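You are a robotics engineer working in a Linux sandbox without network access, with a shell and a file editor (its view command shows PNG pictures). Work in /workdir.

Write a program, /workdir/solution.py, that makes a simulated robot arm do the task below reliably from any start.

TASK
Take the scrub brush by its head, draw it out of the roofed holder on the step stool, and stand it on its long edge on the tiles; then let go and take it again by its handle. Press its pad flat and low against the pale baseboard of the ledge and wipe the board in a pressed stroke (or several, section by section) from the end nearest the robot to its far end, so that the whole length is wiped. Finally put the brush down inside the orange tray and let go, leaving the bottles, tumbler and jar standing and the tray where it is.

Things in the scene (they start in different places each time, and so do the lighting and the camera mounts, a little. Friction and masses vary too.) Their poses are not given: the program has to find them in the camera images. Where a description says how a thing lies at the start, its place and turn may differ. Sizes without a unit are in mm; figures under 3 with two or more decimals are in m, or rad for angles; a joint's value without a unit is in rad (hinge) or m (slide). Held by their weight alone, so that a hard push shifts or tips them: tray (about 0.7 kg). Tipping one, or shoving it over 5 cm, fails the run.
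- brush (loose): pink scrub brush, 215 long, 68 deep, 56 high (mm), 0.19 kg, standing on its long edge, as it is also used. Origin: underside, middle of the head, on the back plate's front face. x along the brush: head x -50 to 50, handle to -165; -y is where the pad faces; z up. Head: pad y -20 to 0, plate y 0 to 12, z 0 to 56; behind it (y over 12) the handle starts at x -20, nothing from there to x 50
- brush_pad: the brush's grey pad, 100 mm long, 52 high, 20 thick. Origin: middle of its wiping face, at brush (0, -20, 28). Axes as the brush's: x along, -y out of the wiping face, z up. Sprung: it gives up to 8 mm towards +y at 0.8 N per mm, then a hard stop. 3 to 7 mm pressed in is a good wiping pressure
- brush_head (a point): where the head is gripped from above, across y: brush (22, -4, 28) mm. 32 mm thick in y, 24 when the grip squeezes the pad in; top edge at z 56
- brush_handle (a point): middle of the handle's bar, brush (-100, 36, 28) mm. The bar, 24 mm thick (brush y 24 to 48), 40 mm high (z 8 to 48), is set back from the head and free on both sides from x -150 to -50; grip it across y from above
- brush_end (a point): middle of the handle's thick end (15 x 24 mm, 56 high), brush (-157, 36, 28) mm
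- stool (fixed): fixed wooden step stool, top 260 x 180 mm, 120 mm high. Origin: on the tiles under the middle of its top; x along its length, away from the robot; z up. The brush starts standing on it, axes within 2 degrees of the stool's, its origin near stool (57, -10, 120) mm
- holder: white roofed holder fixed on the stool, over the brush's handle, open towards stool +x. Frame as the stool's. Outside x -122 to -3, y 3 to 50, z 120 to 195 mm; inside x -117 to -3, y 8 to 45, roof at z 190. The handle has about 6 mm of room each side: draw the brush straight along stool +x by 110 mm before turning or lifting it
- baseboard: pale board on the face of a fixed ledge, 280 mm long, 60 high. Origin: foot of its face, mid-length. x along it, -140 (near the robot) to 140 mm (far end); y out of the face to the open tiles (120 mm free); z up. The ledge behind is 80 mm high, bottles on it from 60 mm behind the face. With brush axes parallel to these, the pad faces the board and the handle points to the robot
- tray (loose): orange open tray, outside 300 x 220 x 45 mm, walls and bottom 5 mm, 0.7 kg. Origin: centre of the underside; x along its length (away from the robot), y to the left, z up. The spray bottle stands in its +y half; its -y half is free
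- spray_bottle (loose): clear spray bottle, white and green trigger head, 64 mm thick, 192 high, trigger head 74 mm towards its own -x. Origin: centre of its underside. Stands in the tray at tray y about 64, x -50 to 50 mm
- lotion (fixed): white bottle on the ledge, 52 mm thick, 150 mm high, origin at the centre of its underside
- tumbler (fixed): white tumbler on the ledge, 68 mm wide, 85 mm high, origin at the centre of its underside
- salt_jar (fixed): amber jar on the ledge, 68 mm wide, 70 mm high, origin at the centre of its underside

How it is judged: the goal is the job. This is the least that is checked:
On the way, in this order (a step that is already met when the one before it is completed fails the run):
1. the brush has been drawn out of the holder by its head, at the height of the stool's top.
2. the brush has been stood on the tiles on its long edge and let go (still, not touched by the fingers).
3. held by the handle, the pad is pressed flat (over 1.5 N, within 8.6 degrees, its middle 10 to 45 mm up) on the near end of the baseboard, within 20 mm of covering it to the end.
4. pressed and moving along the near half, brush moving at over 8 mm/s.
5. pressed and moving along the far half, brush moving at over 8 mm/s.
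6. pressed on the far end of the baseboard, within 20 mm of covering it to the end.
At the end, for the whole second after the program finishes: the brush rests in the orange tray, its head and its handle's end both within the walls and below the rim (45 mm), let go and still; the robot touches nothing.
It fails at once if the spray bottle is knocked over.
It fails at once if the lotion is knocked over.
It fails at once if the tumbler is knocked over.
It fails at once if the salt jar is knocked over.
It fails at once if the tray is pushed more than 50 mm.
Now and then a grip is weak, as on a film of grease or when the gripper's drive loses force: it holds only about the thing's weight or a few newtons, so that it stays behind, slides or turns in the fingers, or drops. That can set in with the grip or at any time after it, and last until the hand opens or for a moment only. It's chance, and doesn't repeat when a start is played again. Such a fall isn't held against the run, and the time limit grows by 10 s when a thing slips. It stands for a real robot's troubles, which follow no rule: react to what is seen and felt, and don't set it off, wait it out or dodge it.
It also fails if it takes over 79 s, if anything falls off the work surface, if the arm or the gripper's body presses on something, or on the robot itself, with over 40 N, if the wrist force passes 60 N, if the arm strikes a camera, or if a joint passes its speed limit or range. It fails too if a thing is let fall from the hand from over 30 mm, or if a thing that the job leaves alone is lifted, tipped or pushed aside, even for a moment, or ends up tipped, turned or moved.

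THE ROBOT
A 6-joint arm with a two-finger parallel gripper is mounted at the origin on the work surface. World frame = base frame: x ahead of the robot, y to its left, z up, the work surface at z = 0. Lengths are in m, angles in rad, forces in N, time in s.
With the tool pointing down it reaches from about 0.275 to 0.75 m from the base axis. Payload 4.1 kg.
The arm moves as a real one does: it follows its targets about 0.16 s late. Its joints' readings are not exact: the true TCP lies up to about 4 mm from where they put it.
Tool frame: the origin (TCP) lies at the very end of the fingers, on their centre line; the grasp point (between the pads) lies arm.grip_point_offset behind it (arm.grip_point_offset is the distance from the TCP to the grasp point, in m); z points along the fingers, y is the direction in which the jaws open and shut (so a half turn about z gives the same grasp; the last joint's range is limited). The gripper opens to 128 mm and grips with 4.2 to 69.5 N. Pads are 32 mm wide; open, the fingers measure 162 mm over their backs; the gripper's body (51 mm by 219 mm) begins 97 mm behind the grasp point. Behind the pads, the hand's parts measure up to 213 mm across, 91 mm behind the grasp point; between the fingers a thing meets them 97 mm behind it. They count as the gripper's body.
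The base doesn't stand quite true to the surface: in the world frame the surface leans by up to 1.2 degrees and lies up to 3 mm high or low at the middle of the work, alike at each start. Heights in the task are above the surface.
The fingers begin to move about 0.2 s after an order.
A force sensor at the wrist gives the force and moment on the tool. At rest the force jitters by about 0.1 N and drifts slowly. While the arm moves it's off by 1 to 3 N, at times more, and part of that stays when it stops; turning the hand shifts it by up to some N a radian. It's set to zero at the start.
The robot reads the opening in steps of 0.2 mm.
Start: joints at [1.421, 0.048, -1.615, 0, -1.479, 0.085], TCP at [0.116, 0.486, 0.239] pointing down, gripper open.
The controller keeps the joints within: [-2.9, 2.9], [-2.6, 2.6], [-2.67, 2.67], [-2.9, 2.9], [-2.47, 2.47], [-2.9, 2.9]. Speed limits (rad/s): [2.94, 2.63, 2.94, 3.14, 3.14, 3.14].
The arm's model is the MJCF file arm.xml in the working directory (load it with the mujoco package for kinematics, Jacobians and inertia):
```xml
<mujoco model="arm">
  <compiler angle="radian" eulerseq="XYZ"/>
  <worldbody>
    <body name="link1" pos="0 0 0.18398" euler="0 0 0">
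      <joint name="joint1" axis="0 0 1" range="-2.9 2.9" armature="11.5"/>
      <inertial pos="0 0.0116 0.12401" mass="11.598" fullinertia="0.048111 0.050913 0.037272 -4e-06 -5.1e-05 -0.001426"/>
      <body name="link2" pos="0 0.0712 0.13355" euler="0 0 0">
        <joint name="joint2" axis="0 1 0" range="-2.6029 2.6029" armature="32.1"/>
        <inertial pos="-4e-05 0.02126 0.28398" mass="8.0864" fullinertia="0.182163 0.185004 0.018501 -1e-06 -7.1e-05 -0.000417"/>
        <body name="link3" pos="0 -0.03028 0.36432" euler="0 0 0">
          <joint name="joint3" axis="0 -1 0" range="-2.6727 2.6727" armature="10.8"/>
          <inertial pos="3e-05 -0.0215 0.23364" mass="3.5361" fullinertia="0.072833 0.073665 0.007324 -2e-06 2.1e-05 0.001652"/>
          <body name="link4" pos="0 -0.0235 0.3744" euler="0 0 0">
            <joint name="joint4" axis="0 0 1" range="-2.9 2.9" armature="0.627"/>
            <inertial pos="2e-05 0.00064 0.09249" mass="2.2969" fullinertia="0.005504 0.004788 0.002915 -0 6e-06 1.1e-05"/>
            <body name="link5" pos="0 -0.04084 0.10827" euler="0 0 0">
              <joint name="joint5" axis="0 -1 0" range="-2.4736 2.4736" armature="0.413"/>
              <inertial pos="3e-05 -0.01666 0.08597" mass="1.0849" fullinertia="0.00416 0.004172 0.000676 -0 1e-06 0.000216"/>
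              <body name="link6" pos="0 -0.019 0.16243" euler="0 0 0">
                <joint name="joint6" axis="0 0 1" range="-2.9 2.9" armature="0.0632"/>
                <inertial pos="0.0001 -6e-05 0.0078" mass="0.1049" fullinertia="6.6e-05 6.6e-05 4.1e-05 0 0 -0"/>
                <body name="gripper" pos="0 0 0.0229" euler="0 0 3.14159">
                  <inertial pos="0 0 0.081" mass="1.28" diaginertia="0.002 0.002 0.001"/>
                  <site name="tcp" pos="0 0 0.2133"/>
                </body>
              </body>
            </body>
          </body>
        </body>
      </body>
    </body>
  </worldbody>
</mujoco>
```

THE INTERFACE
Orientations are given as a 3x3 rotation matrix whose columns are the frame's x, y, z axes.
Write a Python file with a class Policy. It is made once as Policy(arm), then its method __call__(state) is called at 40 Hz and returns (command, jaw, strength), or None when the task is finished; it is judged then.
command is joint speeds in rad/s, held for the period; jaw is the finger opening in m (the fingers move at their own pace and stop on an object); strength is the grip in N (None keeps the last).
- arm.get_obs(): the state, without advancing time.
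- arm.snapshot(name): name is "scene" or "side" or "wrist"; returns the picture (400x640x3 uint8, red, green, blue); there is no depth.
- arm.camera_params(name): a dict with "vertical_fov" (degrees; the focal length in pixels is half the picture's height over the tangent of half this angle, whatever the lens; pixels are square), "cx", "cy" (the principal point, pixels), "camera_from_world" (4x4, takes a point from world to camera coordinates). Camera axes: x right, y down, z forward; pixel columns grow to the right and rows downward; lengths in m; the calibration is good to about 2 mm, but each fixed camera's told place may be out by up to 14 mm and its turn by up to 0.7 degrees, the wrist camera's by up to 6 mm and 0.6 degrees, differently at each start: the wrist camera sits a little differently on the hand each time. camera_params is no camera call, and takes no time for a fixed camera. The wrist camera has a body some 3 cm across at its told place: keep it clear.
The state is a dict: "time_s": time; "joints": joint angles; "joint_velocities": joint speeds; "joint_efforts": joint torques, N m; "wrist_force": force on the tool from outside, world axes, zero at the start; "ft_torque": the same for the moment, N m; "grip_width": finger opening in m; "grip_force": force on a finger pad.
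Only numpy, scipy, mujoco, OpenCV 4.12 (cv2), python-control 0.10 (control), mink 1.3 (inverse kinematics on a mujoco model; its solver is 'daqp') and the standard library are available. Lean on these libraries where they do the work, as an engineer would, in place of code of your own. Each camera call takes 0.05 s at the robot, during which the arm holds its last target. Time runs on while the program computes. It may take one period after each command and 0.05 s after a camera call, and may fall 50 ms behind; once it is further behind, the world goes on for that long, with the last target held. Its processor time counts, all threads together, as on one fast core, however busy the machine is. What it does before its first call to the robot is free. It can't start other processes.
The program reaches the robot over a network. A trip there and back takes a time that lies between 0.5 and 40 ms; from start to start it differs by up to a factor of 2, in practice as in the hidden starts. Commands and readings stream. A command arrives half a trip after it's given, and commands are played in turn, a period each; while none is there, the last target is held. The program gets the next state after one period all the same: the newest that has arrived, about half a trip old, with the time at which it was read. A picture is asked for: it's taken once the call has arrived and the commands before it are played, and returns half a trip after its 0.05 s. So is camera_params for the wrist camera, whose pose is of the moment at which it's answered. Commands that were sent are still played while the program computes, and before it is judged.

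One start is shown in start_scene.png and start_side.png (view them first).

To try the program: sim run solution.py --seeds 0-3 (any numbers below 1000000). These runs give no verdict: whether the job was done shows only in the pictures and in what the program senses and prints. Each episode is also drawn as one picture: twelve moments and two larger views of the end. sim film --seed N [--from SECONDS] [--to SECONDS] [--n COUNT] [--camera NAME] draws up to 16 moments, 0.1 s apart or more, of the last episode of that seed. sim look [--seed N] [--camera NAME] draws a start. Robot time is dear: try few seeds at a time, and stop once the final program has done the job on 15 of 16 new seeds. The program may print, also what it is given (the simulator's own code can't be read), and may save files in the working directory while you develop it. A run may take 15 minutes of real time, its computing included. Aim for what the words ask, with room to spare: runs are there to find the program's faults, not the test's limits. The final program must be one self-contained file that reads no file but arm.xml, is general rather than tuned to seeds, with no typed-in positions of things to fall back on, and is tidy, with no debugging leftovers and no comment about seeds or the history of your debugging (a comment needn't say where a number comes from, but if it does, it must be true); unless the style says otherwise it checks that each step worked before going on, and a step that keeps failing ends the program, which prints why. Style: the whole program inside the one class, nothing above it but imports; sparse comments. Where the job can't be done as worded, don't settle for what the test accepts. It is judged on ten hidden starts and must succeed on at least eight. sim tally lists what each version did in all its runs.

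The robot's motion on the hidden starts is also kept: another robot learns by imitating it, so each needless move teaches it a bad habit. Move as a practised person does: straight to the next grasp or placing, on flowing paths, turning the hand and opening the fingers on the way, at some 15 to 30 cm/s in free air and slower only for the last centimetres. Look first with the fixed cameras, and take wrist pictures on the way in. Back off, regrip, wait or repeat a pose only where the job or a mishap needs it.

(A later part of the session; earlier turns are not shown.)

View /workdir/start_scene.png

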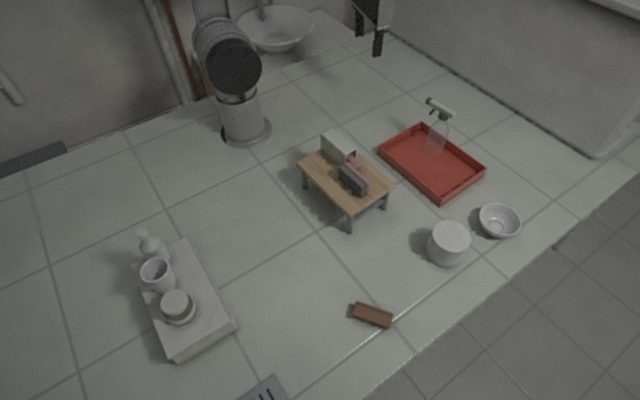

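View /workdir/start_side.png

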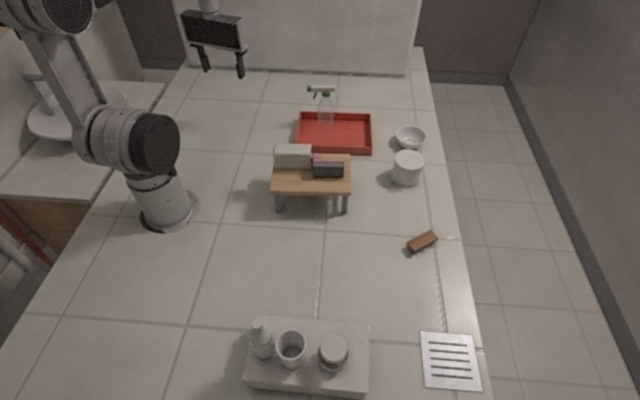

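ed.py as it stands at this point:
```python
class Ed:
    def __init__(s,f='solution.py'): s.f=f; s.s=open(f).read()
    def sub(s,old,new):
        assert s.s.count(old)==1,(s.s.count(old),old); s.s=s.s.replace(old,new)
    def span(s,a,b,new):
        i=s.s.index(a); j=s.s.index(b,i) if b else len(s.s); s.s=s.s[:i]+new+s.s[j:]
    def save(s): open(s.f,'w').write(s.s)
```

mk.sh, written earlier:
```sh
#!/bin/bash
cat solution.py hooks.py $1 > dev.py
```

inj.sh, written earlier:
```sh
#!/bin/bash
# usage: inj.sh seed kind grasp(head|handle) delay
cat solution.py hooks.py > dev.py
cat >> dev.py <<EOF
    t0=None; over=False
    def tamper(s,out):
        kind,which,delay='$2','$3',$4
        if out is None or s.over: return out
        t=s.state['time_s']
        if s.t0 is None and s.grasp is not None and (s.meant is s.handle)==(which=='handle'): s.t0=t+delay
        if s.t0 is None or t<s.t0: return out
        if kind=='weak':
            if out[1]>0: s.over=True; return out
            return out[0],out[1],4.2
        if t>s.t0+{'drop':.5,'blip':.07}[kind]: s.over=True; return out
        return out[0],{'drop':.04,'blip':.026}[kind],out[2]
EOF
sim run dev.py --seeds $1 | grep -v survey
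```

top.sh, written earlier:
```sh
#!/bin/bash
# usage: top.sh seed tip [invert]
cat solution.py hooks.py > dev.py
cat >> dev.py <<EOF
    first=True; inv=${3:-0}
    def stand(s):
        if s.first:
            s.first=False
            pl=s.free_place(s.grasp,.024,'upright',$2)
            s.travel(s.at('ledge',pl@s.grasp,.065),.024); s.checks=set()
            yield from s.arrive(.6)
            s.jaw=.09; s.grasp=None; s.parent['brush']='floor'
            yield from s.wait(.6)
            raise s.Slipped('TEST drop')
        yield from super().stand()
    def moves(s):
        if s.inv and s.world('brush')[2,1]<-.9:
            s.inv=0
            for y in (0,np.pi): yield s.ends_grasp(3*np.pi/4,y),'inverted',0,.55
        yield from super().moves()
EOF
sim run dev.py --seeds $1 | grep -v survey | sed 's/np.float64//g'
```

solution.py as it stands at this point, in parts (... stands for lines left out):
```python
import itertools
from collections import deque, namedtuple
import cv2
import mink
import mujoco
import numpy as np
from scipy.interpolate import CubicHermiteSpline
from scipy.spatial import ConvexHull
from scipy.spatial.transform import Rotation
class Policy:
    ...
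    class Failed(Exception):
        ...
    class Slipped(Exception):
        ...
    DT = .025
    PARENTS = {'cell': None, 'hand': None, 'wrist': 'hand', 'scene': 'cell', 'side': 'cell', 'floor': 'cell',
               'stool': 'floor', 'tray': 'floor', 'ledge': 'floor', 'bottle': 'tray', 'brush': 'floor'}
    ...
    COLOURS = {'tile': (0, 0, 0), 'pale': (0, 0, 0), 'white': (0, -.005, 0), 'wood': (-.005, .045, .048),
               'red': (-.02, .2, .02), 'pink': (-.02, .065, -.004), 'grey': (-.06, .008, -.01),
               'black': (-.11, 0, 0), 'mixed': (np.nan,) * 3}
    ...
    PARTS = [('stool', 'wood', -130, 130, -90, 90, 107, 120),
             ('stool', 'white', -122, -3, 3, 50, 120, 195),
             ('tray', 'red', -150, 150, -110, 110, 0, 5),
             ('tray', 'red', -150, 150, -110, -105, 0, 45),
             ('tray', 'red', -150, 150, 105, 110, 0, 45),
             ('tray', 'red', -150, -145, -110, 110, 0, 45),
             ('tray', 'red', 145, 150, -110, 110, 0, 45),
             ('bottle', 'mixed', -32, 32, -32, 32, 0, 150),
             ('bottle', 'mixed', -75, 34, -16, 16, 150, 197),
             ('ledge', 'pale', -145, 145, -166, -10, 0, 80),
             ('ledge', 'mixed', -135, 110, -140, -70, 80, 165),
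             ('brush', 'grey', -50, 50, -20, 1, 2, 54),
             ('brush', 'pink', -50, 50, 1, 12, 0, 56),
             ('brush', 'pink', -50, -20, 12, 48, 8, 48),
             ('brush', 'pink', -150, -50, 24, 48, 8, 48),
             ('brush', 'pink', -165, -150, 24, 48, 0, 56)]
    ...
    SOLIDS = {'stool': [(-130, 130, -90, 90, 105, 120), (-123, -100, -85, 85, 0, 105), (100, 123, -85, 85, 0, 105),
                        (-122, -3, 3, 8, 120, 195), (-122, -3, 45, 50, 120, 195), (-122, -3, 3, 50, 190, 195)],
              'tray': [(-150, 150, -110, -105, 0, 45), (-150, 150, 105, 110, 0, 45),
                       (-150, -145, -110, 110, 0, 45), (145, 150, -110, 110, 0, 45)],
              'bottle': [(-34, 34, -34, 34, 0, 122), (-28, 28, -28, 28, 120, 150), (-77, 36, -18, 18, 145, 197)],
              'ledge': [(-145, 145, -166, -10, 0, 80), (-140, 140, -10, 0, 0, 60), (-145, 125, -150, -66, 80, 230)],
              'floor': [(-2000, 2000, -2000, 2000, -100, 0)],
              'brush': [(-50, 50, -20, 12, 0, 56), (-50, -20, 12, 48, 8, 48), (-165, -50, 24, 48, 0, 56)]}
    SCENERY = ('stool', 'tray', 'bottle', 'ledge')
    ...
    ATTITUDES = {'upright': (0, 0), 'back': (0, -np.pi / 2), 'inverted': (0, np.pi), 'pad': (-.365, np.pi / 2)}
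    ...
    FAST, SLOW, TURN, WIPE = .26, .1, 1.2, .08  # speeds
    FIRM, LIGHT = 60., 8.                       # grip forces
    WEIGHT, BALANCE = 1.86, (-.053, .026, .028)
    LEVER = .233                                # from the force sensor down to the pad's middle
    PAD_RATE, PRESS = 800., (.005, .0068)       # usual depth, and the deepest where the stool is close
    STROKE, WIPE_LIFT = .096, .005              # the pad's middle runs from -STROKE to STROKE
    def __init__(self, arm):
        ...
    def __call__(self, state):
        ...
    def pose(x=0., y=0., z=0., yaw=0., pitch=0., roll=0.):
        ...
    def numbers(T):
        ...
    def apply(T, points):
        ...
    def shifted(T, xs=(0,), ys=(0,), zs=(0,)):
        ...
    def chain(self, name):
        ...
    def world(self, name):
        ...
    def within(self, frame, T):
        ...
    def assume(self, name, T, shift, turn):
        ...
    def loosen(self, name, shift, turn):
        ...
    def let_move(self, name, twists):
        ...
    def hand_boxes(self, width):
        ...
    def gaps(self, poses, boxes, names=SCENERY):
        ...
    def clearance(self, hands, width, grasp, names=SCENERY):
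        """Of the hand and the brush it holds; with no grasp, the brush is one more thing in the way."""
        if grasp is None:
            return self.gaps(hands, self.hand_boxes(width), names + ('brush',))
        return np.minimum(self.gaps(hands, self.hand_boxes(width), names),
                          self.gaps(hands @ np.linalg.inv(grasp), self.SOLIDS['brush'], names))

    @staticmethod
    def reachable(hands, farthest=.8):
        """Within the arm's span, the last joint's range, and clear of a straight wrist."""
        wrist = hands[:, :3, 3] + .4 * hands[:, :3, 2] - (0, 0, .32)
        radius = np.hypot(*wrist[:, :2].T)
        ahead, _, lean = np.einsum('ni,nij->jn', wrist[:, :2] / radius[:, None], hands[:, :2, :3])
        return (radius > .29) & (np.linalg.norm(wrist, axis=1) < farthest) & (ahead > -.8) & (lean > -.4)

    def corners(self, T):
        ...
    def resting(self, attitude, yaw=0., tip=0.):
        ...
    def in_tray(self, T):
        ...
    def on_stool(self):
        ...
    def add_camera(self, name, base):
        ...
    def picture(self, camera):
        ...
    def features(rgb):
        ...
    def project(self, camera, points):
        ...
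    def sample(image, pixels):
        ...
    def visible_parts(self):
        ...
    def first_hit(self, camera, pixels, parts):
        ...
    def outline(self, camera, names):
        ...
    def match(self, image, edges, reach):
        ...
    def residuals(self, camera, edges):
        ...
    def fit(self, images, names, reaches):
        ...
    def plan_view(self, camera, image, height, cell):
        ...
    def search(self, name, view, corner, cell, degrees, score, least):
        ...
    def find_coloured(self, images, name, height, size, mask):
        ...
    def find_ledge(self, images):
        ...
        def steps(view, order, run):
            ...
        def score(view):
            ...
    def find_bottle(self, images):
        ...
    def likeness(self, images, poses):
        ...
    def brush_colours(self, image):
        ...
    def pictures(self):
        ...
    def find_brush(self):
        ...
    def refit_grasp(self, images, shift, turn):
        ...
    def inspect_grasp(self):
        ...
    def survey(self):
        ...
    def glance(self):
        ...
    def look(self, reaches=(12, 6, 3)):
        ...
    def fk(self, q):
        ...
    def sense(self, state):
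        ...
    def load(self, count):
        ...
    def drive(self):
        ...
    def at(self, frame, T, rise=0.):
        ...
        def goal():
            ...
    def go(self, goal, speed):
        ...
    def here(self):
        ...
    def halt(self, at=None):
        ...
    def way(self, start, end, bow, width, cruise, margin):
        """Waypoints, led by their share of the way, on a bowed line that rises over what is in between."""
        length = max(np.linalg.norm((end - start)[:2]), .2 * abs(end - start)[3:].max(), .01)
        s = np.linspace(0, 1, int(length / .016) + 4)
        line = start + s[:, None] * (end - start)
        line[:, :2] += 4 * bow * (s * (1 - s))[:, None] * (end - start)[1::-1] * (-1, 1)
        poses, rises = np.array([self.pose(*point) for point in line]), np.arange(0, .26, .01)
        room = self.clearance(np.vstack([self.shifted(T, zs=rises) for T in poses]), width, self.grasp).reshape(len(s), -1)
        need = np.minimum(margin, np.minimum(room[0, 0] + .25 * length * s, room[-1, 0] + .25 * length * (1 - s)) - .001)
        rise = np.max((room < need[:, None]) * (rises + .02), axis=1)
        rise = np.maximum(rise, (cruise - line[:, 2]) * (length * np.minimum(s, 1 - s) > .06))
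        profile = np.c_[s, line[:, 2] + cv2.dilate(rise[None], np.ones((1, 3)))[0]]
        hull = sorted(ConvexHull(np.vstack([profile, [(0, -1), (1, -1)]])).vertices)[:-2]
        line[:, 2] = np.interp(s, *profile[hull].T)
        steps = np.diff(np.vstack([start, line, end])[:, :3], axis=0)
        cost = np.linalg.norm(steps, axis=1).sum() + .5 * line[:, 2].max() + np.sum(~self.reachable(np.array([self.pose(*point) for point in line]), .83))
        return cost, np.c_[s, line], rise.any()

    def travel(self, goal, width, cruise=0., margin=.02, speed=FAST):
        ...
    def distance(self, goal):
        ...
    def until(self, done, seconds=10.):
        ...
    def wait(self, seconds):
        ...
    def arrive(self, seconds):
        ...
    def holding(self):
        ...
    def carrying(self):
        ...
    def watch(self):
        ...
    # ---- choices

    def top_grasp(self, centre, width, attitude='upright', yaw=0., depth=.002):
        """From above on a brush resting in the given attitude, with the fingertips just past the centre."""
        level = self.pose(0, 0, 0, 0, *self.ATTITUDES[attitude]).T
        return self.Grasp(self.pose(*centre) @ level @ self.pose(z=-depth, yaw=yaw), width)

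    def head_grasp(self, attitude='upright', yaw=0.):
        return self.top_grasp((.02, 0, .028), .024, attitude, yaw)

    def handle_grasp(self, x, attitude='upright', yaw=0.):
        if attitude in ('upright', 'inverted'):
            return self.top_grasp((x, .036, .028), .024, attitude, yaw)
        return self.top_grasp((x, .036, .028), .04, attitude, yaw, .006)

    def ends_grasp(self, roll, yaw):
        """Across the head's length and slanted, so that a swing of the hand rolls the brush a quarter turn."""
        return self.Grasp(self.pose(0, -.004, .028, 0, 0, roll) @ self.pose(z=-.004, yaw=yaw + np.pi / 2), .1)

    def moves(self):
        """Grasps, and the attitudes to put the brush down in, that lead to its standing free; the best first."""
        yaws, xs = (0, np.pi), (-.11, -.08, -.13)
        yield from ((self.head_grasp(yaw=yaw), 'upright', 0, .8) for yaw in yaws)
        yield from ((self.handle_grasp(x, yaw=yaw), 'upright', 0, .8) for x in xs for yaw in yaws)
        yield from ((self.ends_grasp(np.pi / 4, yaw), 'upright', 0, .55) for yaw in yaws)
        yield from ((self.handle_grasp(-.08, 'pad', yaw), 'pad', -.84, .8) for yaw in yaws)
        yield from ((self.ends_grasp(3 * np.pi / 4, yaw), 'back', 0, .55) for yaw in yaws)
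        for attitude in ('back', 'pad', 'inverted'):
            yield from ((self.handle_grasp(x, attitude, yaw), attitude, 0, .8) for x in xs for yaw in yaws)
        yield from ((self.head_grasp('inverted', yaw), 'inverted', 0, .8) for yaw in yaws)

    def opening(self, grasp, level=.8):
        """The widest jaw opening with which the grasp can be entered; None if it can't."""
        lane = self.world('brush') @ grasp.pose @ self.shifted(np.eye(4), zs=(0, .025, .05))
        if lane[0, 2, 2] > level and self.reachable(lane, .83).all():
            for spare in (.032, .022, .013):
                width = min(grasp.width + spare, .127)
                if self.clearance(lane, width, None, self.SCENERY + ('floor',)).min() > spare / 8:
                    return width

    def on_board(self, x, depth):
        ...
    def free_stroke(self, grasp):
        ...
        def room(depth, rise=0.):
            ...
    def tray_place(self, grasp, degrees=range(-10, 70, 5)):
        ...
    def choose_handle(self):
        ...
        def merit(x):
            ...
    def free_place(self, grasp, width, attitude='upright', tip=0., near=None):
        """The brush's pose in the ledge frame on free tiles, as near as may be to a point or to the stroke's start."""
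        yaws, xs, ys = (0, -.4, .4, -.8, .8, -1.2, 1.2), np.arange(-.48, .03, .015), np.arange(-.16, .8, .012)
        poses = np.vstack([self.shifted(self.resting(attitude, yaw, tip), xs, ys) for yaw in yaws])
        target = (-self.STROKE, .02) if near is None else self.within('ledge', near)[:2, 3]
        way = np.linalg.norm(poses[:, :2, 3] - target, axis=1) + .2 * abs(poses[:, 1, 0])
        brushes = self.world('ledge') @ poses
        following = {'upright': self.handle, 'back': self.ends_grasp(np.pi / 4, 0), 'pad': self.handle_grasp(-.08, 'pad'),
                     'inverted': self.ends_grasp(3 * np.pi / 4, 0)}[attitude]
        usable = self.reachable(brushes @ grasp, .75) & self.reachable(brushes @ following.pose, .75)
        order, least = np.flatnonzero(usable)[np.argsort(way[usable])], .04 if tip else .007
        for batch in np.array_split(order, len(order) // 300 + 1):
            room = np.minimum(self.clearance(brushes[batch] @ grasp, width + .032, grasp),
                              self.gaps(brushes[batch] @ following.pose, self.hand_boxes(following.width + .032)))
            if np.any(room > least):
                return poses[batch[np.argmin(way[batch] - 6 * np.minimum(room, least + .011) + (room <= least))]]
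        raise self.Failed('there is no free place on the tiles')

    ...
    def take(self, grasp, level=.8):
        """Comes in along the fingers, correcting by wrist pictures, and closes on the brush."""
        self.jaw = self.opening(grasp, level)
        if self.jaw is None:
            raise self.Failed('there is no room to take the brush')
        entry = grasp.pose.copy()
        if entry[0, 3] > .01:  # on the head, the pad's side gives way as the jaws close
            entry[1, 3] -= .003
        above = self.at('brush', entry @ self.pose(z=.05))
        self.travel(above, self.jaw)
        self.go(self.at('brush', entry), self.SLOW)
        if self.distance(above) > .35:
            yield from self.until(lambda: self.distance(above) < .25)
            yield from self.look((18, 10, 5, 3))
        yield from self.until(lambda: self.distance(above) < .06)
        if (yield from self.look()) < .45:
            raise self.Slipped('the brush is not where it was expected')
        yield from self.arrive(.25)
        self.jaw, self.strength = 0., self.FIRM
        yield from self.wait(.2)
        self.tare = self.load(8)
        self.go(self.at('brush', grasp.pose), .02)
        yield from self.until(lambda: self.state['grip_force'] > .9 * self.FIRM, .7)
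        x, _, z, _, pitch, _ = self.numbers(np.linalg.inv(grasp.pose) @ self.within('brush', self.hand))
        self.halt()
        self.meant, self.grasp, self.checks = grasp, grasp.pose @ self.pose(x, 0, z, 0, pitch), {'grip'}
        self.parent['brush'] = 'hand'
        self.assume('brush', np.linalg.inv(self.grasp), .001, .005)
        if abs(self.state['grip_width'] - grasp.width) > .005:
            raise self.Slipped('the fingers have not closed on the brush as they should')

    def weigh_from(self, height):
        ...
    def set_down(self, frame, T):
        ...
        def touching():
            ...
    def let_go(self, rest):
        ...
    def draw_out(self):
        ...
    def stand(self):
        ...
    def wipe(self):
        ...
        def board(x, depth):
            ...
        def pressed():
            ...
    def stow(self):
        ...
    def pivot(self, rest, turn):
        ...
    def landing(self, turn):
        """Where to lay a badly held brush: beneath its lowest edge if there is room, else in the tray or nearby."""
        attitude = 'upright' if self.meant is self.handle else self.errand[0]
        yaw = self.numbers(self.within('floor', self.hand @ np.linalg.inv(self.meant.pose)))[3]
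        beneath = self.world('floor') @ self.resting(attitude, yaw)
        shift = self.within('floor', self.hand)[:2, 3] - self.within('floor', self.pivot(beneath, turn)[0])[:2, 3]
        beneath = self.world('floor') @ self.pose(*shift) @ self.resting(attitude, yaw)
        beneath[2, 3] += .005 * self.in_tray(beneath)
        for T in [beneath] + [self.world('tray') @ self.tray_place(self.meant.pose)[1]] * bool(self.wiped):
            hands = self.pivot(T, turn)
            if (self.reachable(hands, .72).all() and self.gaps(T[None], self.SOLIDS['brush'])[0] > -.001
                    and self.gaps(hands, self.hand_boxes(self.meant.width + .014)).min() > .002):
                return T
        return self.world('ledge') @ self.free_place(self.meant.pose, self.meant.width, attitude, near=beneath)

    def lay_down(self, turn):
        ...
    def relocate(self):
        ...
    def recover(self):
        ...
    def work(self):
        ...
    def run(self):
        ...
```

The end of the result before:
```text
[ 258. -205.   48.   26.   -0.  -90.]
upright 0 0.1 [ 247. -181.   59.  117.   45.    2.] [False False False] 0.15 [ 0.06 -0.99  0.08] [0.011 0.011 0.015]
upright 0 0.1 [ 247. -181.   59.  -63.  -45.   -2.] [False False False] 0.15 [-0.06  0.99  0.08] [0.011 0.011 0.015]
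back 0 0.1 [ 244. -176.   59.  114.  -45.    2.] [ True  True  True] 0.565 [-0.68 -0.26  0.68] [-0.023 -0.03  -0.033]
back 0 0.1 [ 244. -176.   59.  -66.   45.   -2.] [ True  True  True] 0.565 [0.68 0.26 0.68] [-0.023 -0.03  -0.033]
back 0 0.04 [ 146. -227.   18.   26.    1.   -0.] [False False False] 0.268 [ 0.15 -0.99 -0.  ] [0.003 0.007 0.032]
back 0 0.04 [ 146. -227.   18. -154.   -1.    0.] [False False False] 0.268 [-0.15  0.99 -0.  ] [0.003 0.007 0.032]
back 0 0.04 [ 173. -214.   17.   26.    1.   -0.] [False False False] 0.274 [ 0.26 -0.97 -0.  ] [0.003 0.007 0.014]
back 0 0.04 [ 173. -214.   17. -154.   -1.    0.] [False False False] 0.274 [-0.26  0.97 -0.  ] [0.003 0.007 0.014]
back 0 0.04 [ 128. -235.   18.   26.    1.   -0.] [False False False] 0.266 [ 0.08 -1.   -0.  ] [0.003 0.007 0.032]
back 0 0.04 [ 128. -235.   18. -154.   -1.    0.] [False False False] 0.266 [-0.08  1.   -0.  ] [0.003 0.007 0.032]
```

```bash
cd /workdir; python - <<'E'
from ed import Ed
e=Ed()
e.span("    def head_grasp","    def ends_grasp",'''    def head_grasp(self, attitude='upright', yaw=0.):
        if attitude in ('upright', 'inverted'):
            return self.top_grasp((.02, 0, .028), .024, attitude, yaw)
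        return self.top_grasp((0, -.004, .028), .056, attitude, yaw, .012)

    def handle_grasp(self, x, attitude='upright', yaw=0.):
        if attitude in ('upright', 'inverted'):
            return self.top_grasp((x, .036, .028), .024, attitude, yaw)
        return self.top_grasp((x, .036, .028), .04, attitude, yaw, .005)

''')
e.sub("""        yield from ((self.head_grasp('inverted', yaw), 'inverted', 0, .8) for yaw in yaws)
""","""            yield from ((self.head_grasp(attitude, yaw), attitude, 0, .8) for yaw in yaws)
""")
e.sub("if entry[0, 3] > .01:","if entry[0, 3] > 0 and grasp.width < .03:")
e.sub("""    def reachable(hands, farthest=.8):""","""    def reachable(hands, spare=.03):""")
e.sub("return (radius > .29) & (np.linalg.norm(wrist, axis=1) < farthest) & (ahead > -.8) & (lean > -.4)","return (radius > .275 + spare / 4) & (np.linalg.norm(wrist, axis=1) < .83 - spare) & (ahead > -.8) & (lean > -.4)")
e.sub("for point in line]), .83))","for point in line]), 0))")
e.sub("self.reachable(lane, .83)","self.reachable(lane, 0)")
e.sub("usable = self.reachable(brushes @ grasp, .75) & self.reachable(brushes @ following.pose, .75)","""usable = (self.reachable(brushes @ grasp, .08) & self.reachable(brushes @ following.pose, .08)
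                  & (np.hypot(*(brushes @ (-.1, .036, .028, 1))[:, :2].T) > .29))""")
e.sub("self.reachable(hands, .72)","self.reachable(hands, .1)")
e.save()
E
./top.sh 15 1.15 1; sed -i 's/s.grasp,.065)/s.grasp,.04)/' top.sh; ./top.sh 18 1.05
```

```text
seed 15: ran (34.86 s, 4.88 s of it while the program computed)
  peaks (forces smoothed over 0.04 s; joint_speed as a share of its limit): {'wrist_N': 11.94, 'joint_speed': 0.71}
  printed:
    4.12 took [20.5, 0.0, 26.7, 0.0, -0.1, 0.0] w 0.0229
    5.33 place [-258.0, -22.6, 18.3, 0.0, -0.0, 65.9]
    At 9.4 s TEST drop.
    11.26 found [256.8, -208.9, 48.0, 23.7, -0.0, -90.0] [(0.34), (0.38), (0.97), (0.95), (0.16), (0.21), (0.24), (0.32)]
    13.66 took [0.6, 6.8, 28.0, -0.1, -0.0, 90.0] w 0.0557
    13.66 place [-168.0, 52.0, 48.0, 0.0, -0.0, -90.0]
    15.81 let go, off by [0.8, -0.2, -0.4]
    17.67 found [359.6, -182.1, 48.1, 5.9, -0.0, -90.0] [(0.2), (0.32), (0.88), (0.89), (0.22), (0.22), (0.31), (0.33)]
    21.02 took [-0.0, -1.8, 25.6, -270.0, -45.0, 0.0] w 0.0996
    21.02 place [-273.0, -48.0, 0.0, 0.0, -0.0, 0.0]
    24.15 let go, off by [0.4, -0.7, 0.8]
    At 26.2 s the brush is not where it was expected.
    27.27 found [161.1, -154.1, 36.5, -69.9, -20.6, 90.0] [(0.23), (0.24), (0.07), (0.16), (0.17), (0.17), (0.27), (0.34)]
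    At 27.3 s the brush is not to be seen.
    28.66 found [160.8, -151.9, 36.5, -69.6, -20.6, 90.0] [(0.2), (0.23), (0.09), (0.11), (0.16), (0.14), (0.26), (0.32)]
    At 28.7 s the brush is not to be seen.
    30.06 found [169.3, -171.4, 60.4, -69.3, -19.9, 82.8] [(0.17), (0.2), (0.08), (0.11), (0.17), (0.18), (0.26), (0.36)]
    At 30.1 s the brush is not to be seen.
    31.43 found [162.5, -157.6, 36.5, -69.7, -20.6, 90.0] [(0.19), (0.18), (0.08), (0.11), (0.17), (0.16), (0.27), (0.33)]
    At 31.4 s the brush is not to be seen.
    32.83 found [162.0, -156.7, 36.5, -69.8, -20.6, 90.0] [(0.19), (0.24), (0.09), (0.11), (0.16), (0.18), (0.27), (0.33)]
    At 32.8 s the brush is not to be seen.
    Stopped: the mishaps keep coming.
    log 20
seed 15 drawn, picture: /workdir/pics/film_62_15.png
1 run
seed 18: ran (31.84 s, 1.15 s of it while the program computed)
  peaks (forces smoothed over 0.04 s; joint_speed as a share of its limit): {'wrist_N': 11.17, 'joint_speed': 0.49}
  printed:
    4.36 took [20.7, 0.0, 26.9, 0.0, -0.1, 0.0] w 0.0231
    5.53 place [-318.0, 22.3, 17.3, 0.0, -0.0, 60.2]
    At 9.4 s TEST drop.
    11.22 found [258.0, -279.8, 5.7, 9.0, 1.2, -21.0] [(0.55), (0.85), (0.3), (0.39), (0.23), (0.24), (0.35), (0.51)]
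    13.53 took [21.5, 0.0, 27.5, 0.0, -0.2, 0.0] w 0.0231
    13.53 place [-93.0, 72.0, 0.0, 0.0, -0.0, 0.0]
    16.31 let go, off by [0.8, -0.4, -0.9]
    18.88 took [-122.6, 36.0, 27.3, 0.0, -0.2, 0.0] w 0.0238
    18.88 stroke [-0.096 -0.096  0.096  0.096  0.091]
    24.19 in hand [ 0.814  0.001 -0.    -0.009]
    27.10 in hand [ 0.8    0.    -0.001 -0.013]
    28.98 let go, off by [0.7, -0.6, 0.0]
    30.48 in tray [75.3, 43.7, 5.3, 59.9, 0.0, 0.2]
    Done.
    log 21
seed 18 drawn, picture: /workdir/pics/film_63_18.png
1 run
```

```bash
cd /workdir && wc -l solution.py && sed -n 1,400p solution.py
```

```bash
cd /workdir && sed -n 400,780p solution.py
```

```bash
cd /workdir && sed -n 780,1200p solution.py
```

```bash
cd /workdir && cat hooks.py mk.sh top.sh inj.sh t13.py; ls pics | tail -20; ls data | grep '^r'; sim tally
```

```text
1115 solution.py
import itertools
from collections import deque, namedtuple

import cv2
import mink
import mujoco
import numpy as np
from scipy.interpolate import CubicHermiteSpline
from scipy.spatial import ConvexHull
from scipy.spatial.transform import Rotation


class Policy:
    """Draws the brush from its holder, regrips it, wipes the baseboard and puts it in the tray.

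    The scene is a tree of frames that carry boxes. A Kalman filter fits the frames, camera mounts
    included, to the edges in each picture. The job is a generator that queues waypoints and yields
    once a period. The hand frame is the tool frame turned over, so that its z points up.
    """

    class Failed(Exception):
        """The job can't go on."""

    class Slipped(Exception):
        """The brush isn't where the job needs it; it has to be found and taken again."""

    DT = .025
    PARENTS = {'cell': None, 'hand': None, 'wrist': 'hand', 'scene': 'cell', 'side': 'cell', 'floor': 'cell',
               'stool': 'floor', 'tray': 'floor', 'ledge': 'floor', 'bottle': 'tray', 'brush': 'floor'}
    # Against the tiles: a tenth of the log brightness, red minus green, green minus blue.
    COLOURS = {'tile': (0, 0, 0), 'pale': (0, 0, 0), 'white': (0, -.005, 0), 'wood': (-.005, .045, .048),
               'red': (-.02, .2, .02), 'pink': (-.02, .065, -.004), 'grey': (-.06, .008, -.01),
               'black': (-.11, 0, 0), 'mixed': (np.nan,) * 3}
    # Boxes are x, y and z ranges in mm. What the cameras see, by frame and colour:
    PARTS = [('stool', 'wood', -130, 130, -90, 90, 107, 120),
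             ('stool', 'white', -122, -3, 3, 50, 120, 195),
             ('tray', 'red', -150, 150, -110, 110, 0, 5),
             ('tray', 'red', -150, 150, -110, -105, 0, 45),
             ('tray', 'red', -150, 150, 105, 110, 0, 45),
             ('tray', 'red', -150, -145, -110, 110, 0, 45),
             ('tray', 'red', 145, 150, -110, 110, 0, 45),
             ('bottle', 'mixed', -32, 32, -32, 32, 0, 150),
             ('bottle', 'mixed', -75, 34, -16, 16, 150, 197),
             ('ledge', 'pale', -145, 145, -166, -10, 0, 80),
             ('ledge', 'mixed', -135, 110, -140, -70, 80, 165),
             ('brush', 'grey', -50, 50, -20, 1, 2, 54),
             ('brush', 'pink', -50, 50, 1, 12, 0, 56),
             ('brush', 'pink', -50, -20, 12, 48, 8, 48),
             ('brush', 'pink', -150, -50, 24, 48, 8, 48),
             ('brush', 'pink', -165, -150, 24, 48, 0, 56)]
    # What has to be kept clear of:
    SOLIDS = {'stool': [(-130, 130, -90, 90, 105, 120), (-123, -100, -85, 85, 0, 105), (100, 123, -85, 85, 0, 105),
                        (-122, -3, 3, 8, 120, 195), (-122, -3, 45, 50, 120, 195), (-122, -3, 3, 50, 190, 195)],
              'tray': [(-150, 150, -110, -105, 0, 45), (-150, 150, 105, 110, 0, 45),
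                       (-150, -145, -110, 110, 0, 45), (145, 150, -110, 110, 0, 45)],
              'bottle': [(-34, 34, -34, 34, 0, 122), (-28, 28, -28, 28, 120, 150), (-77, 36, -18, 18, 145, 197)],
              'ledge': [(-145, 145, -166, -10, 0, 80), (-140, 140, -10, 0, 0, 60), (-145, 125, -150, -66, 80, 230)],
              'floor': [(-2000, 2000, -2000, 2000, -100, 0)],
              'brush': [(-50, 50, -20, 12, 0, 56), (-50, -20, 12, 48, 8, 48), (-165, -50, 24, 48, 0, 56)]}
    SCENERY = ('stool', 'tray', 'bottle', 'ledge')
    # Pitch and roll of the ways in which the brush can rest.
    ATTITUDES = {'upright': (0, 0), 'back': (0, -np.pi / 2), 'inverted': (0, np.pi), 'pad': (-.365, np.pi / 2)}
    Grasp = namedtuple('Grasp', 'pose width')   # the hand's pose in the brush frame, and what the jaws close to
    Stroke = namedtuple('Stroke', 'enter first last leave room')

    FAST, SLOW, TURN, WIPE = .26, .1, 1.2, .08  # speeds
    FIRM, LIGHT = 60., 8.                       # grip forces
    WEIGHT, BALANCE = 1.86, (-.053, .026, .028)
    LEVER = .233                                # from the force sensor down to the pad's middle
    PAD_RATE, PRESS = 800., (.005, .0068)       # usual depth, and the deepest where the stool is close
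    STROKE, WIPE_LIFT = .096, .005              # the pad's middle runs from -STROKE to STROKE

    def __init__(self, arm):
        cv2.setNumThreads(1)
        self.arm = arm
        self.model = mujoco.MjModel.from_xml_path('arm.xml')
        self.data = mujoco.MjData(self.model)
        self.joints = mink.Configuration(self.model)
        self.reach = mink.FrameTask('tcp', 'site', position_cost=1., orientation_cost=.3)
        self.limits = [mink.ConfigurationLimit(self.model, min_distance_from_limits=.02)]
        self.upright = self.pose(roll=np.pi)
        self.parent = dict(self.PARENTS)
        self.slot = {name: slice(6 * i, 6 * i + 6) for i, name in enumerate(self.parent)}
        self.local = {name: np.eye(4) for name in self.parent}
        self.cov = np.eye(6 * len(self.parent)) * 1e-10
        self.known, self.lens, self.white = {'hand'}, {}, {}
        self.window = np.hanning(16)[1:-1] / np.hanning(16).sum()
        self.route, self.hurry = deque(), 0
        self.state, self.velocity, self.loads = None, np.zeros(3), deque(maxlen=8)
        self.jaw, self.strength = None, self.FIRM
        self.meant, self.grasp, self.checks = None, None, set()
        self.drawn, self.stood, self.wiped = False, False, None
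        self.job = self.run()

    def __call__(self, state):
        self.sense(state)
        if next(self.job, 'done') == 'done':
            return None
        return self.drive(), self.jaw, self.strength

    # ---- frames and clearances

    @staticmethod
    def pose(x=0., y=0., z=0., yaw=0., pitch=0., roll=0.):
        (ca, cb, cc), (sa, sb, sc) = np.cos([yaw, pitch, roll]), np.sin([yaw, pitch, roll])
        return np.array([[ca * cb, ca * sb * sc - sa * cc, ca * sb * cc + sa * sc, x],
                         [sa * cb, sa * sb * sc + ca * cc, sa * sb * cc - ca * sc, y],
                         [-sb, cb * sc, cb * cc, z], [0, 0, 0, 1]])

    @staticmethod
    def numbers(T):
        """The inverse of pose, with the yaw within half a turn of the arm's direction."""
        azimuth = np.arctan2(T[1, 3], T[0, 3])
        yaw = azimuth + (np.arctan2(T[1, 0], T[0, 0]) - azimuth + np.pi) % (2 * np.pi) - np.pi
        return np.r_[T[:3, 3], yaw, -np.arcsin(np.clip(T[2, 0], -1, 1)), np.arctan2(T[2, 1], T[2, 2])]

    @staticmethod
    def apply(T, points):
        return np.asarray(points) @ T[:3, :3].T + T[:3, 3]

    @staticmethod
    def shifted(T, xs=(0,), ys=(0,), zs=(0,)):
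        """Copies of a pose, moved over a grid."""
        grid = np.stack(np.meshgrid(xs, ys, zs, indexing='ij'), -1).reshape(-1, 3)
        copies = np.repeat(T[None], len(grid), axis=0)
        copies[:, :3, 3] += grid
        return copies

    def chain(self, name):
        return [] if name is None else self.chain(self.parent[name]) + [name]

    def world(self, name):
        return np.eye(4) if name is None else self.world(self.parent[name]) @ self.local[name]

    def within(self, frame, T):
        return np.linalg.inv(self.world(frame)) @ T

    def assume(self, name, T, shift, turn):
        """Starts a frame afresh, with standard deviations in m and rad."""
        s = self.slot[name]
        self.local[name] = T
        self.cov[s, :] = self.cov[:, s] = 0
        self.loosen(name, shift, turn)
        self.known.add(name)

    def loosen(self, name, shift, turn):
        self.let_move(name, np.diag(np.r_[np.ones(3) * shift, np.ones(3) * turn]))

    def let_move(self, name, twists):
        self.cov[self.slot[name], self.slot[name]] += np.transpose(twists) @ twists

    def hand_boxes(self, width):
        w = width * 500
        return [(-16, 16, w, w + 17, 0, 103), (-16, 16, -w - 17, -w, 0, 103), (-26, 26, -110, 110, 102, 200),
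                (25, 92, -42, -8, 176, 212), (-55, 55, -55, 55, 200, 420)]

    def gaps(self, poses, boxes, names=SCENERY):
        """For each pose of the boxes, their least distance to the named things, along separating faces."""
        boxes = np.reshape(boxes, (-1, 3, 2)) / 1000
        half, least = np.ptp(boxes, axis=2) / 2, np.ones(len(poses))
        for name in names:
            solids = np.reshape(self.SOLIDS[name], (-1, 3, 2)) / 1000
            size, T = np.ptp(solids, axis=2) / 2, self.within(name, poses)
            R = T[:, :3, :3]
            apart = (boxes.mean(2) @ R.transpose(0, 2, 1) + T[:, None, :3, 3])[:, :, None] - solids.mean(2)
            theirs = abs(apart) - size - (half @ abs(R).transpose(0, 2, 1))[:, :, None]
            ours = abs(apart @ R[:, None]) - half[:, None] - (size @ abs(R))[:, None]
            x, y, z = np.moveaxis(np.maximum(theirs, ours), -1, 0)
            least = np.minimum(least, np.maximum(np.maximum(x, y), z).min((1, 2)))
        return least

    def clearance(self, hands, width, grasp, names=SCENERY):
        """Of the hand and the brush it holds; with no grasp, the brush is one more thing in the way."""
        if grasp is None:
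            return self.gaps(hands, self.hand_boxes(width), names + ('brush',))
        return np.minimum(self.gaps(hands, self.hand_boxes(width), names),
                          self.gaps(hands @ np.linalg.inv(grasp), self.SOLIDS['brush'], names))

    @staticmethod
    def reachable(hands, spare=.03):
        """Within the arm's span, the last joint's range, and clear of a straight wrist."""
        wrist = hands[:, :3, 3] + .4 * hands[:, :3, 2] - (0, 0, .32)
        radius = np.hypot(*wrist[:, :2].T)
        ahead, _, lean = np.einsum('ni,nij->jn', wrist[:, :2] / radius[:, None], hands[:, :2, :3])
        return (radius > .275 + spare / 4) & (np.linalg.norm(wrist, axis=1) < .83 - spare) & (ahead > -.8) & (lean > -.4)

    def corners(self, T):
        return self.apply(T, np.array([corner for box in self.SOLIDS['brush']
                                       for corner in itertools.product(box[:2], box[2:4], box[4:])]) / 1000)

    def resting(self, attitude, yaw=0., tip=0.):
        """The brush's pose on a level surface with the middle of its length at the origin."""
        T = self.pose(yaw=yaw, roll=tip) @ self.pose(0, 0, 0, 0, *self.ATTITUDES[attitude]) @ self.pose(.057, -.02, -.028)
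        T[2, 3] -= self.corners(T)[:, 2].min()
        return T

    def in_tray(self, T):
        """Whether the brush's head and the end of its handle are inside the walls and below the rim."""
        points = self.apply(self.within('tray', T), [(.022, -.004, .028), (-.157, .036, .028)])
        return np.all(abs(points) < (.143, .103, .042))

    def on_stool(self):
        """Whether the brush stands in line with the holder."""
        x, y, z, *_ = self.numbers(T := self.within('stool', self.world('brush')))
        return .03 < x < .2 and abs(y + .01) < .025 and abs(z - .125) < .03 and min(T[0, 0], T[2, 2]) > .95

    # ---- vision

    def add_camera(self, name, base):
        params = self.arm.camera_params(name)
        f = 200 / np.tan(np.radians(params['vertical_fov']) / 2)
        self.lens[name] = np.array([[f, 0, params['cx'] - .5], [0, f, params['cy'] - .5], [0, 0, 1]])
        spread = (.003, .005) if name == 'wrist' else (.007, .006)
        self.assume(name, np.linalg.inv(params['camera_from_world'] @ base), *spread)

    def picture(self, camera):
        """A snapshot, scaled so that the tiles are white. The hand frame is set to its moment."""
        before, image = self.state, self.arm.snapshot(camera)
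        self.sense(self.arm.get_obs())
        t, q, speed = ([s[key] for s in (before, self.state)] for key in ('time_s', 'joints', 'joint_velocities'))
        hand = self.fk(CubicHermiteSpline(t, q, speed)(max(t[0], t[1] - .05)))
        travelled = np.linalg.norm(hand[:3, 3] - self.local['hand'][:3, 3])
        self.loosen('cell', .003 * np.sqrt(travelled), .003 * np.sqrt(travelled))
        self.assume('hand', hand, .0005 + .005 * np.linalg.norm(self.velocity), .0015)
        pixels = image[:300:6, ::6].reshape(-1, 3).astype(np.float32) + 1
        white = self.white.setdefault(camera, np.median(pixels, axis=0))
        ratio = pixels / white
        tiles = pixels[np.ptp(ratio, axis=1) < .08 * ratio.mean(1)]
        return cv2.transform(image.astype(np.float32), np.diag(1 / (tiles.mean(0) if len(tiles) > 300 else white)))

    @staticmethod
    def features(rgb):
        r, g, b = np.moveaxis(np.maximum(rgb, .01), -1, 0)
        total = r + g + b + .1
        return np.stack([.1 * np.log(total / 3), (r - g) / total, (g - b) / total], axis=-1)

    def project(self, camera, points):
        p = self.apply(np.linalg.inv(self.world(camera)), points) @ self.lens[camera].T
        return p[..., :2] / np.maximum(p[..., 2:], 1e-3)

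    @staticmethod
    def sample(image, pixels):
        flat = pixels.reshape(len(pixels), -1, 2).astype(np.float32)
        values = cv2.remap(image, flat, None, cv2.INTER_LINEAR, borderMode=cv2.BORDER_REPLICATE)
        return values.reshape(pixels.shape[:-1] + image.shape[2:])

    def visible_parts(self):
        w = self.state['grip_width'] * 500
        hand = [('black', -16, 16, w, w + 17, 0, 45), ('black', -16, 16, -w - 17, -w, 0, 45),
                ('mixed', -19, 19, w - 2, w + 22, 35, 110), ('mixed', -19, 19, -w - 22, 2 - w, 35, 110),
                ('mixed', -28, 26, -115, 115, 102, 190), ('mixed', -60, 20, -60, 60, 190, 600)]
        return [part for part in self.PARTS if part[0] in self.known] + [('hand', *part) for part in hand]

    def first_hit(self, camera, pixels, parts):
        """Index of the part that each pixel shows; -1 for the tiles."""
        C = self.world(camera)
        rays = np.c_[pixels, np.ones(len(pixels))] @ (C[:3, :3] @ np.linalg.inv(self.lens[camera])).T
        frames = {name: np.linalg.inv(self.world(name)) for name in {part[0] for part in parts}}
        views = {name: (self.apply(T, C[:3, 3])[:, None], 1 / (T[:3, :3] @ rays.T + 1e-12))
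                 for name, T in frames.items()}
        depth = np.empty((len(parts), len(rays)))
        for i, (name, _, *box) in enumerate(parts):
            eye, slope = views[name]
            box = np.reshape(box, (3, 2)) / 1000 - eye
            a, b = box[:, :1] * slope, box[:, 1:] * slope
            near, far = np.minimum(a, b).max(0), np.maximum(a, b).min(0)
            depth[i] = np.where((near < far) & (near > 0), near, np.inf)
        return np.where(np.isfinite(depth.min(0)), depth.argmin(0), -1)

    def outline(self, camera, names):
        """Points on the edges that the camera should see, with the colour step across each."""
        parts, rows = self.visible_parts(), []
        for i, (name, colour, *box) in enumerate(parts):
            if name not in names or colour == 'mixed':
                continue
            box = np.reshape(box, (3, 2)) / 1000
            eye = self.within(name, self.world(camera))[:3, 3]
            facing = np.c_[eye < box[:, 0], eye > box[:, 1]]
            spacing = .012 if camera != 'wrist' else .002 if name == 'hand' else .007
            for (a, b, c), u, v in itertools.product(((0, 1, 2), (1, 0, 2), (2, 0, 1)), (0, 1), (0, 1)):
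                wanted = (c, v) == (2, 1) if colour == 'pale' else facing[b, u] != facing[c, v]
                if wanted and (name != 'hand' or (b, u) == (0, 1)):
                    count = max(1, int((box[a, 1] - box[a, 0]) / spacing))
                    row = np.zeros((count, 11))
                    row[:, a] = box[a, 0] + (np.arange(count) + .5) / count * (box[a, 1] - box[a, 0])
                    row[:, b], row[:, c], row[:, 3 + a] = box[b, u], box[c, v], .001
                    row[:, 6:] = *box.mean(1), i, len(rows)
                    rows.append(row)
        rows = np.vstack(rows)
        part, edge = rows[:, 9:].astype(int).T
        frame = np.array([p[0] for p in parts])[part]
        points = np.stack([rows[:, :3], rows[:, :3] + rows[:, 3:6], rows[:, 6:9]])
        for name in names:
            points[:, frame == name] = self.apply(self.world(name), points[:, frame == name])
        at, ahead, middle = self.project(camera, points)
        normal = (ahead - at)[:, ::-1] * (1, -1)
        normal /= np.linalg.norm(normal, axis=1, keepdims=True) + 1e-9
        normal *= np.sign(np.sum(normal * (at - middle), axis=1, keepdims=True))
        inner, outer = self.first_hit(camera, np.vstack([at - .7 * normal, at + 2 * normal]), parts).reshape(2, -1)
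        colours = np.array([self.COLOURS[p[1]] for p in parts] + [self.COLOURS['tile']])
        step, crease = colours[outer] - colours[part], outer == part
        keep = ((inner == part) & np.all((at > 8) & (at < (632, 392)), axis=1)
                & np.where(frame == 'ledge', crease | (outer < 0), np.linalg.norm(step, axis=1) > .03))
        edges = dict(point=rows[:, :3], frame=frame, edge=edge, at=at, normal=normal, step=step, crease=crease)
        return {key: value[keep] for key, value in edges.items()}

    def match(self, image, edges, reach):
        """Moves each outline point across its edge to the likeliest step in the picture."""
        normal, offsets = edges['normal'][:, None, None], np.arange(-reach - 2, reach + 3)
        along = normal[..., ::-1] * (1, -1) * np.array([-1.5, 0, 1.5])[:, None, None]
        profile = self.sample(image, edges['at'][:, None, None] + along + normal * offsets[:, None]).mean(1)
        if reach > 3:
            profile = self.features(profile)
        else:  # a linear scale puts a blurred edge where it really is
            level = profile.sum(2).mean(1)[:, None, None] + .1
            profile = profile @ np.array([[.1, 1, 0], [.1, -1, 1], [.1, 0, -1]]) / level
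        slope, step = profile[:, 2:] - profile[:, :-2], edges['step']
        response = np.einsum('nsc,nc->ns', slope, step) / (np.sum(step ** 2, axis=1, keepdims=True) + 1e-9)
        faint = edges['frame'] == 'ledge'
        if faint.any():  # averaged along the edge; the ledge's top is brighter than its sides
            order, edge = np.arange(faint.sum()), edges['edge'][faint]
            near = (edge[:, None] == edge) & (abs(order[:, None] - order) <= 3)
            smooth = np.tensordot(near / near.sum(1, keepdims=True), slope[faint], 1) / .016
            response[faint] = np.where(edges['crease'][faint, None], -smooth[..., 0], np.linalg.norm(smooth, axis=2))
        peaks = (response[:, 1:-1] >= response[:, :-2]) & (response[:, 1:-1] >= response[:, 2:])
        best = np.argmax(peaks * response[:, 1:-1] * np.exp(-(offsets[2:-2] / reach) ** 2), axis=1)
        low, top, high = (response[np.arange(len(best)), best + k] for k in range(3))
        shift = offsets[2:-2][best] + np.clip(.5 * (low - high) / (low - 2 * top + high - 1e-9), -.5, .5)
        edges['seen'] = edges['at'] + edges['normal'] * shift[:, None]
        edges['found'] = (top > .17) & (top >= low) & (top >= high)

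    def residuals(self, camera, edges):
        """Misfit of each outline point in pixels, and its derivatives by every frame."""
        groups = [(name, edges['frame'] == name, 1) for name in np.unique(edges['frame'])]
        points = np.empty_like(edges['point'])
        for name, rows, _ in groups:
            points[rows] = self.apply(self.world(name), edges['point'][rows])
        C, normal = self.world(camera), edges['normal']
        p = (points - C[:3, 3]) @ C[:3, :3]
        slope = np.c_[normal, -np.sum(normal * p[:, :2], axis=1) / p[:, 2]] / p[:, 2:] * self.lens[camera][0, 0]
        slope = slope @ C[:3, :3].T
        moment, J = np.cross(points, slope), np.zeros((len(points), len(self.cov)))
        for name, rows, sign in groups + [(camera, slice(None), -1)]:
            for link in self.chain(name):
                T = self.world(link)
                x, y, z = T[:3, 3]
                turn = moment[rows] - slope[rows] @ np.array([[0, z, -y], [-z, 0, x], [y, -x, 0]])
                J[rows, self.slot[link]] += sign * np.c_[slope[rows] @ T[:3, :3], turn @ T[:3, :3]]
        return np.sum(normal * (self.project(camera, points) - edges['seen']), axis=1), J

    def fit(self, images, names, reaches):
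        """Iterated Kalman update on the named things' edges. Returns the share of each outline that fits."""
        start, prior = dict(self.local), np.linalg.inv(self.cov)
        x = np.zeros(len(prior))
        for reach in reaches:
            outlines = {camera: self.outline(camera, names) for camera in images}
            outlines = {camera: edges for camera, edges in outlines.items() if len(edges['at'])}
            for camera, edges in outlines.items():
                self.match(images[camera], edges, reach)
            for scale in (reach / 2, reach / 3, reach / 4):
                information, pull, fits = prior.copy(), -prior @ x, {name: [] for name in names}
                for camera, edges in outlines.items():
                    r, J = self.residuals(camera, edges)
                    variance = .5 + .15 * np.bincount(edges['edge'])[edges['edge']]  # one edge's points err together
                    weight = edges['found'] / (1 + (r / scale) ** 2) ** 2 / variance
                    information += J.T @ (J * weight[:, None])
                    pull -= J.T @ (weight * r)
                    for name in names:
                        fits[name] += list((edges['found'] & (abs(r) < 2))[edges['frame'] == name])
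                x += np.linalg.solve(information, pull)
                for name, s in self.slot.items():
                    self.local[name] = start[name] @ self.pose(*x[s][:3], *x[s][:2:-1])
        self.cov = np.linalg.inv(information)
        return {name: sum(good) / max(10, len(good)) for name, good in fits.items()}

    def plan_view(self, camera, image, height, cell):
        """Features as seen from above over the arm's reach, and the floor position of the first pixel."""
        corner = np.array([-.05, -.7])
        ground = self.within(camera, self.world('floor') @ self.pose(*corner, height))[:3, [0, 1, 3]]
        view = cv2.warpPerspective(image, self.lens[camera] @ ground * (cell, cell, 1), (int(1.1 / cell), int(1.4 / cell)),
                                   flags=cv2.INTER_LINEAR | cv2.WARP_INVERSE_MAP, borderMode=cv2.BORDER_REPLICATE)
        return self.features(view), corner

    def search(self, name, view, corner, cell, degrees, score, least):
        """The pose on the tiles at which score, run on the turned plan view, is highest."""
        found = []
        for angle in degrees:
            M = cv2.getRotationMatrix2D((view.shape[1] / 2, view.shape[0] / 2), -float(angle), 1)
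            turned = cv2.warpAffine(view, M, view.shape[1::-1], flags=cv2.INTER_LINEAR | cv2.WARP_INVERSE_MAP)
            _, value, _, pixel = cv2.minMaxLoc(score(turned))
            found.append((value, *(M @ (*pixel, 1) * cell + corner), 0, np.radians(angle)))
        if max(found)[0] < least:
            raise self.Failed(f'the {name} is not in sight')
        return self.pose(*max(found)[1:])

    def find_coloured(self, images, name, height, size, mask):
        cell = .005
        views, corners = zip(*(self.plan_view(camera, image, height, cell) for camera, image in images.items()))
        votes = np.mean([mask(view[..., 1], view[..., 2]) for view in views], axis=0, dtype=np.float32) ** 2
        box = tuple(int(side / cell) | 1 for side in size)
```

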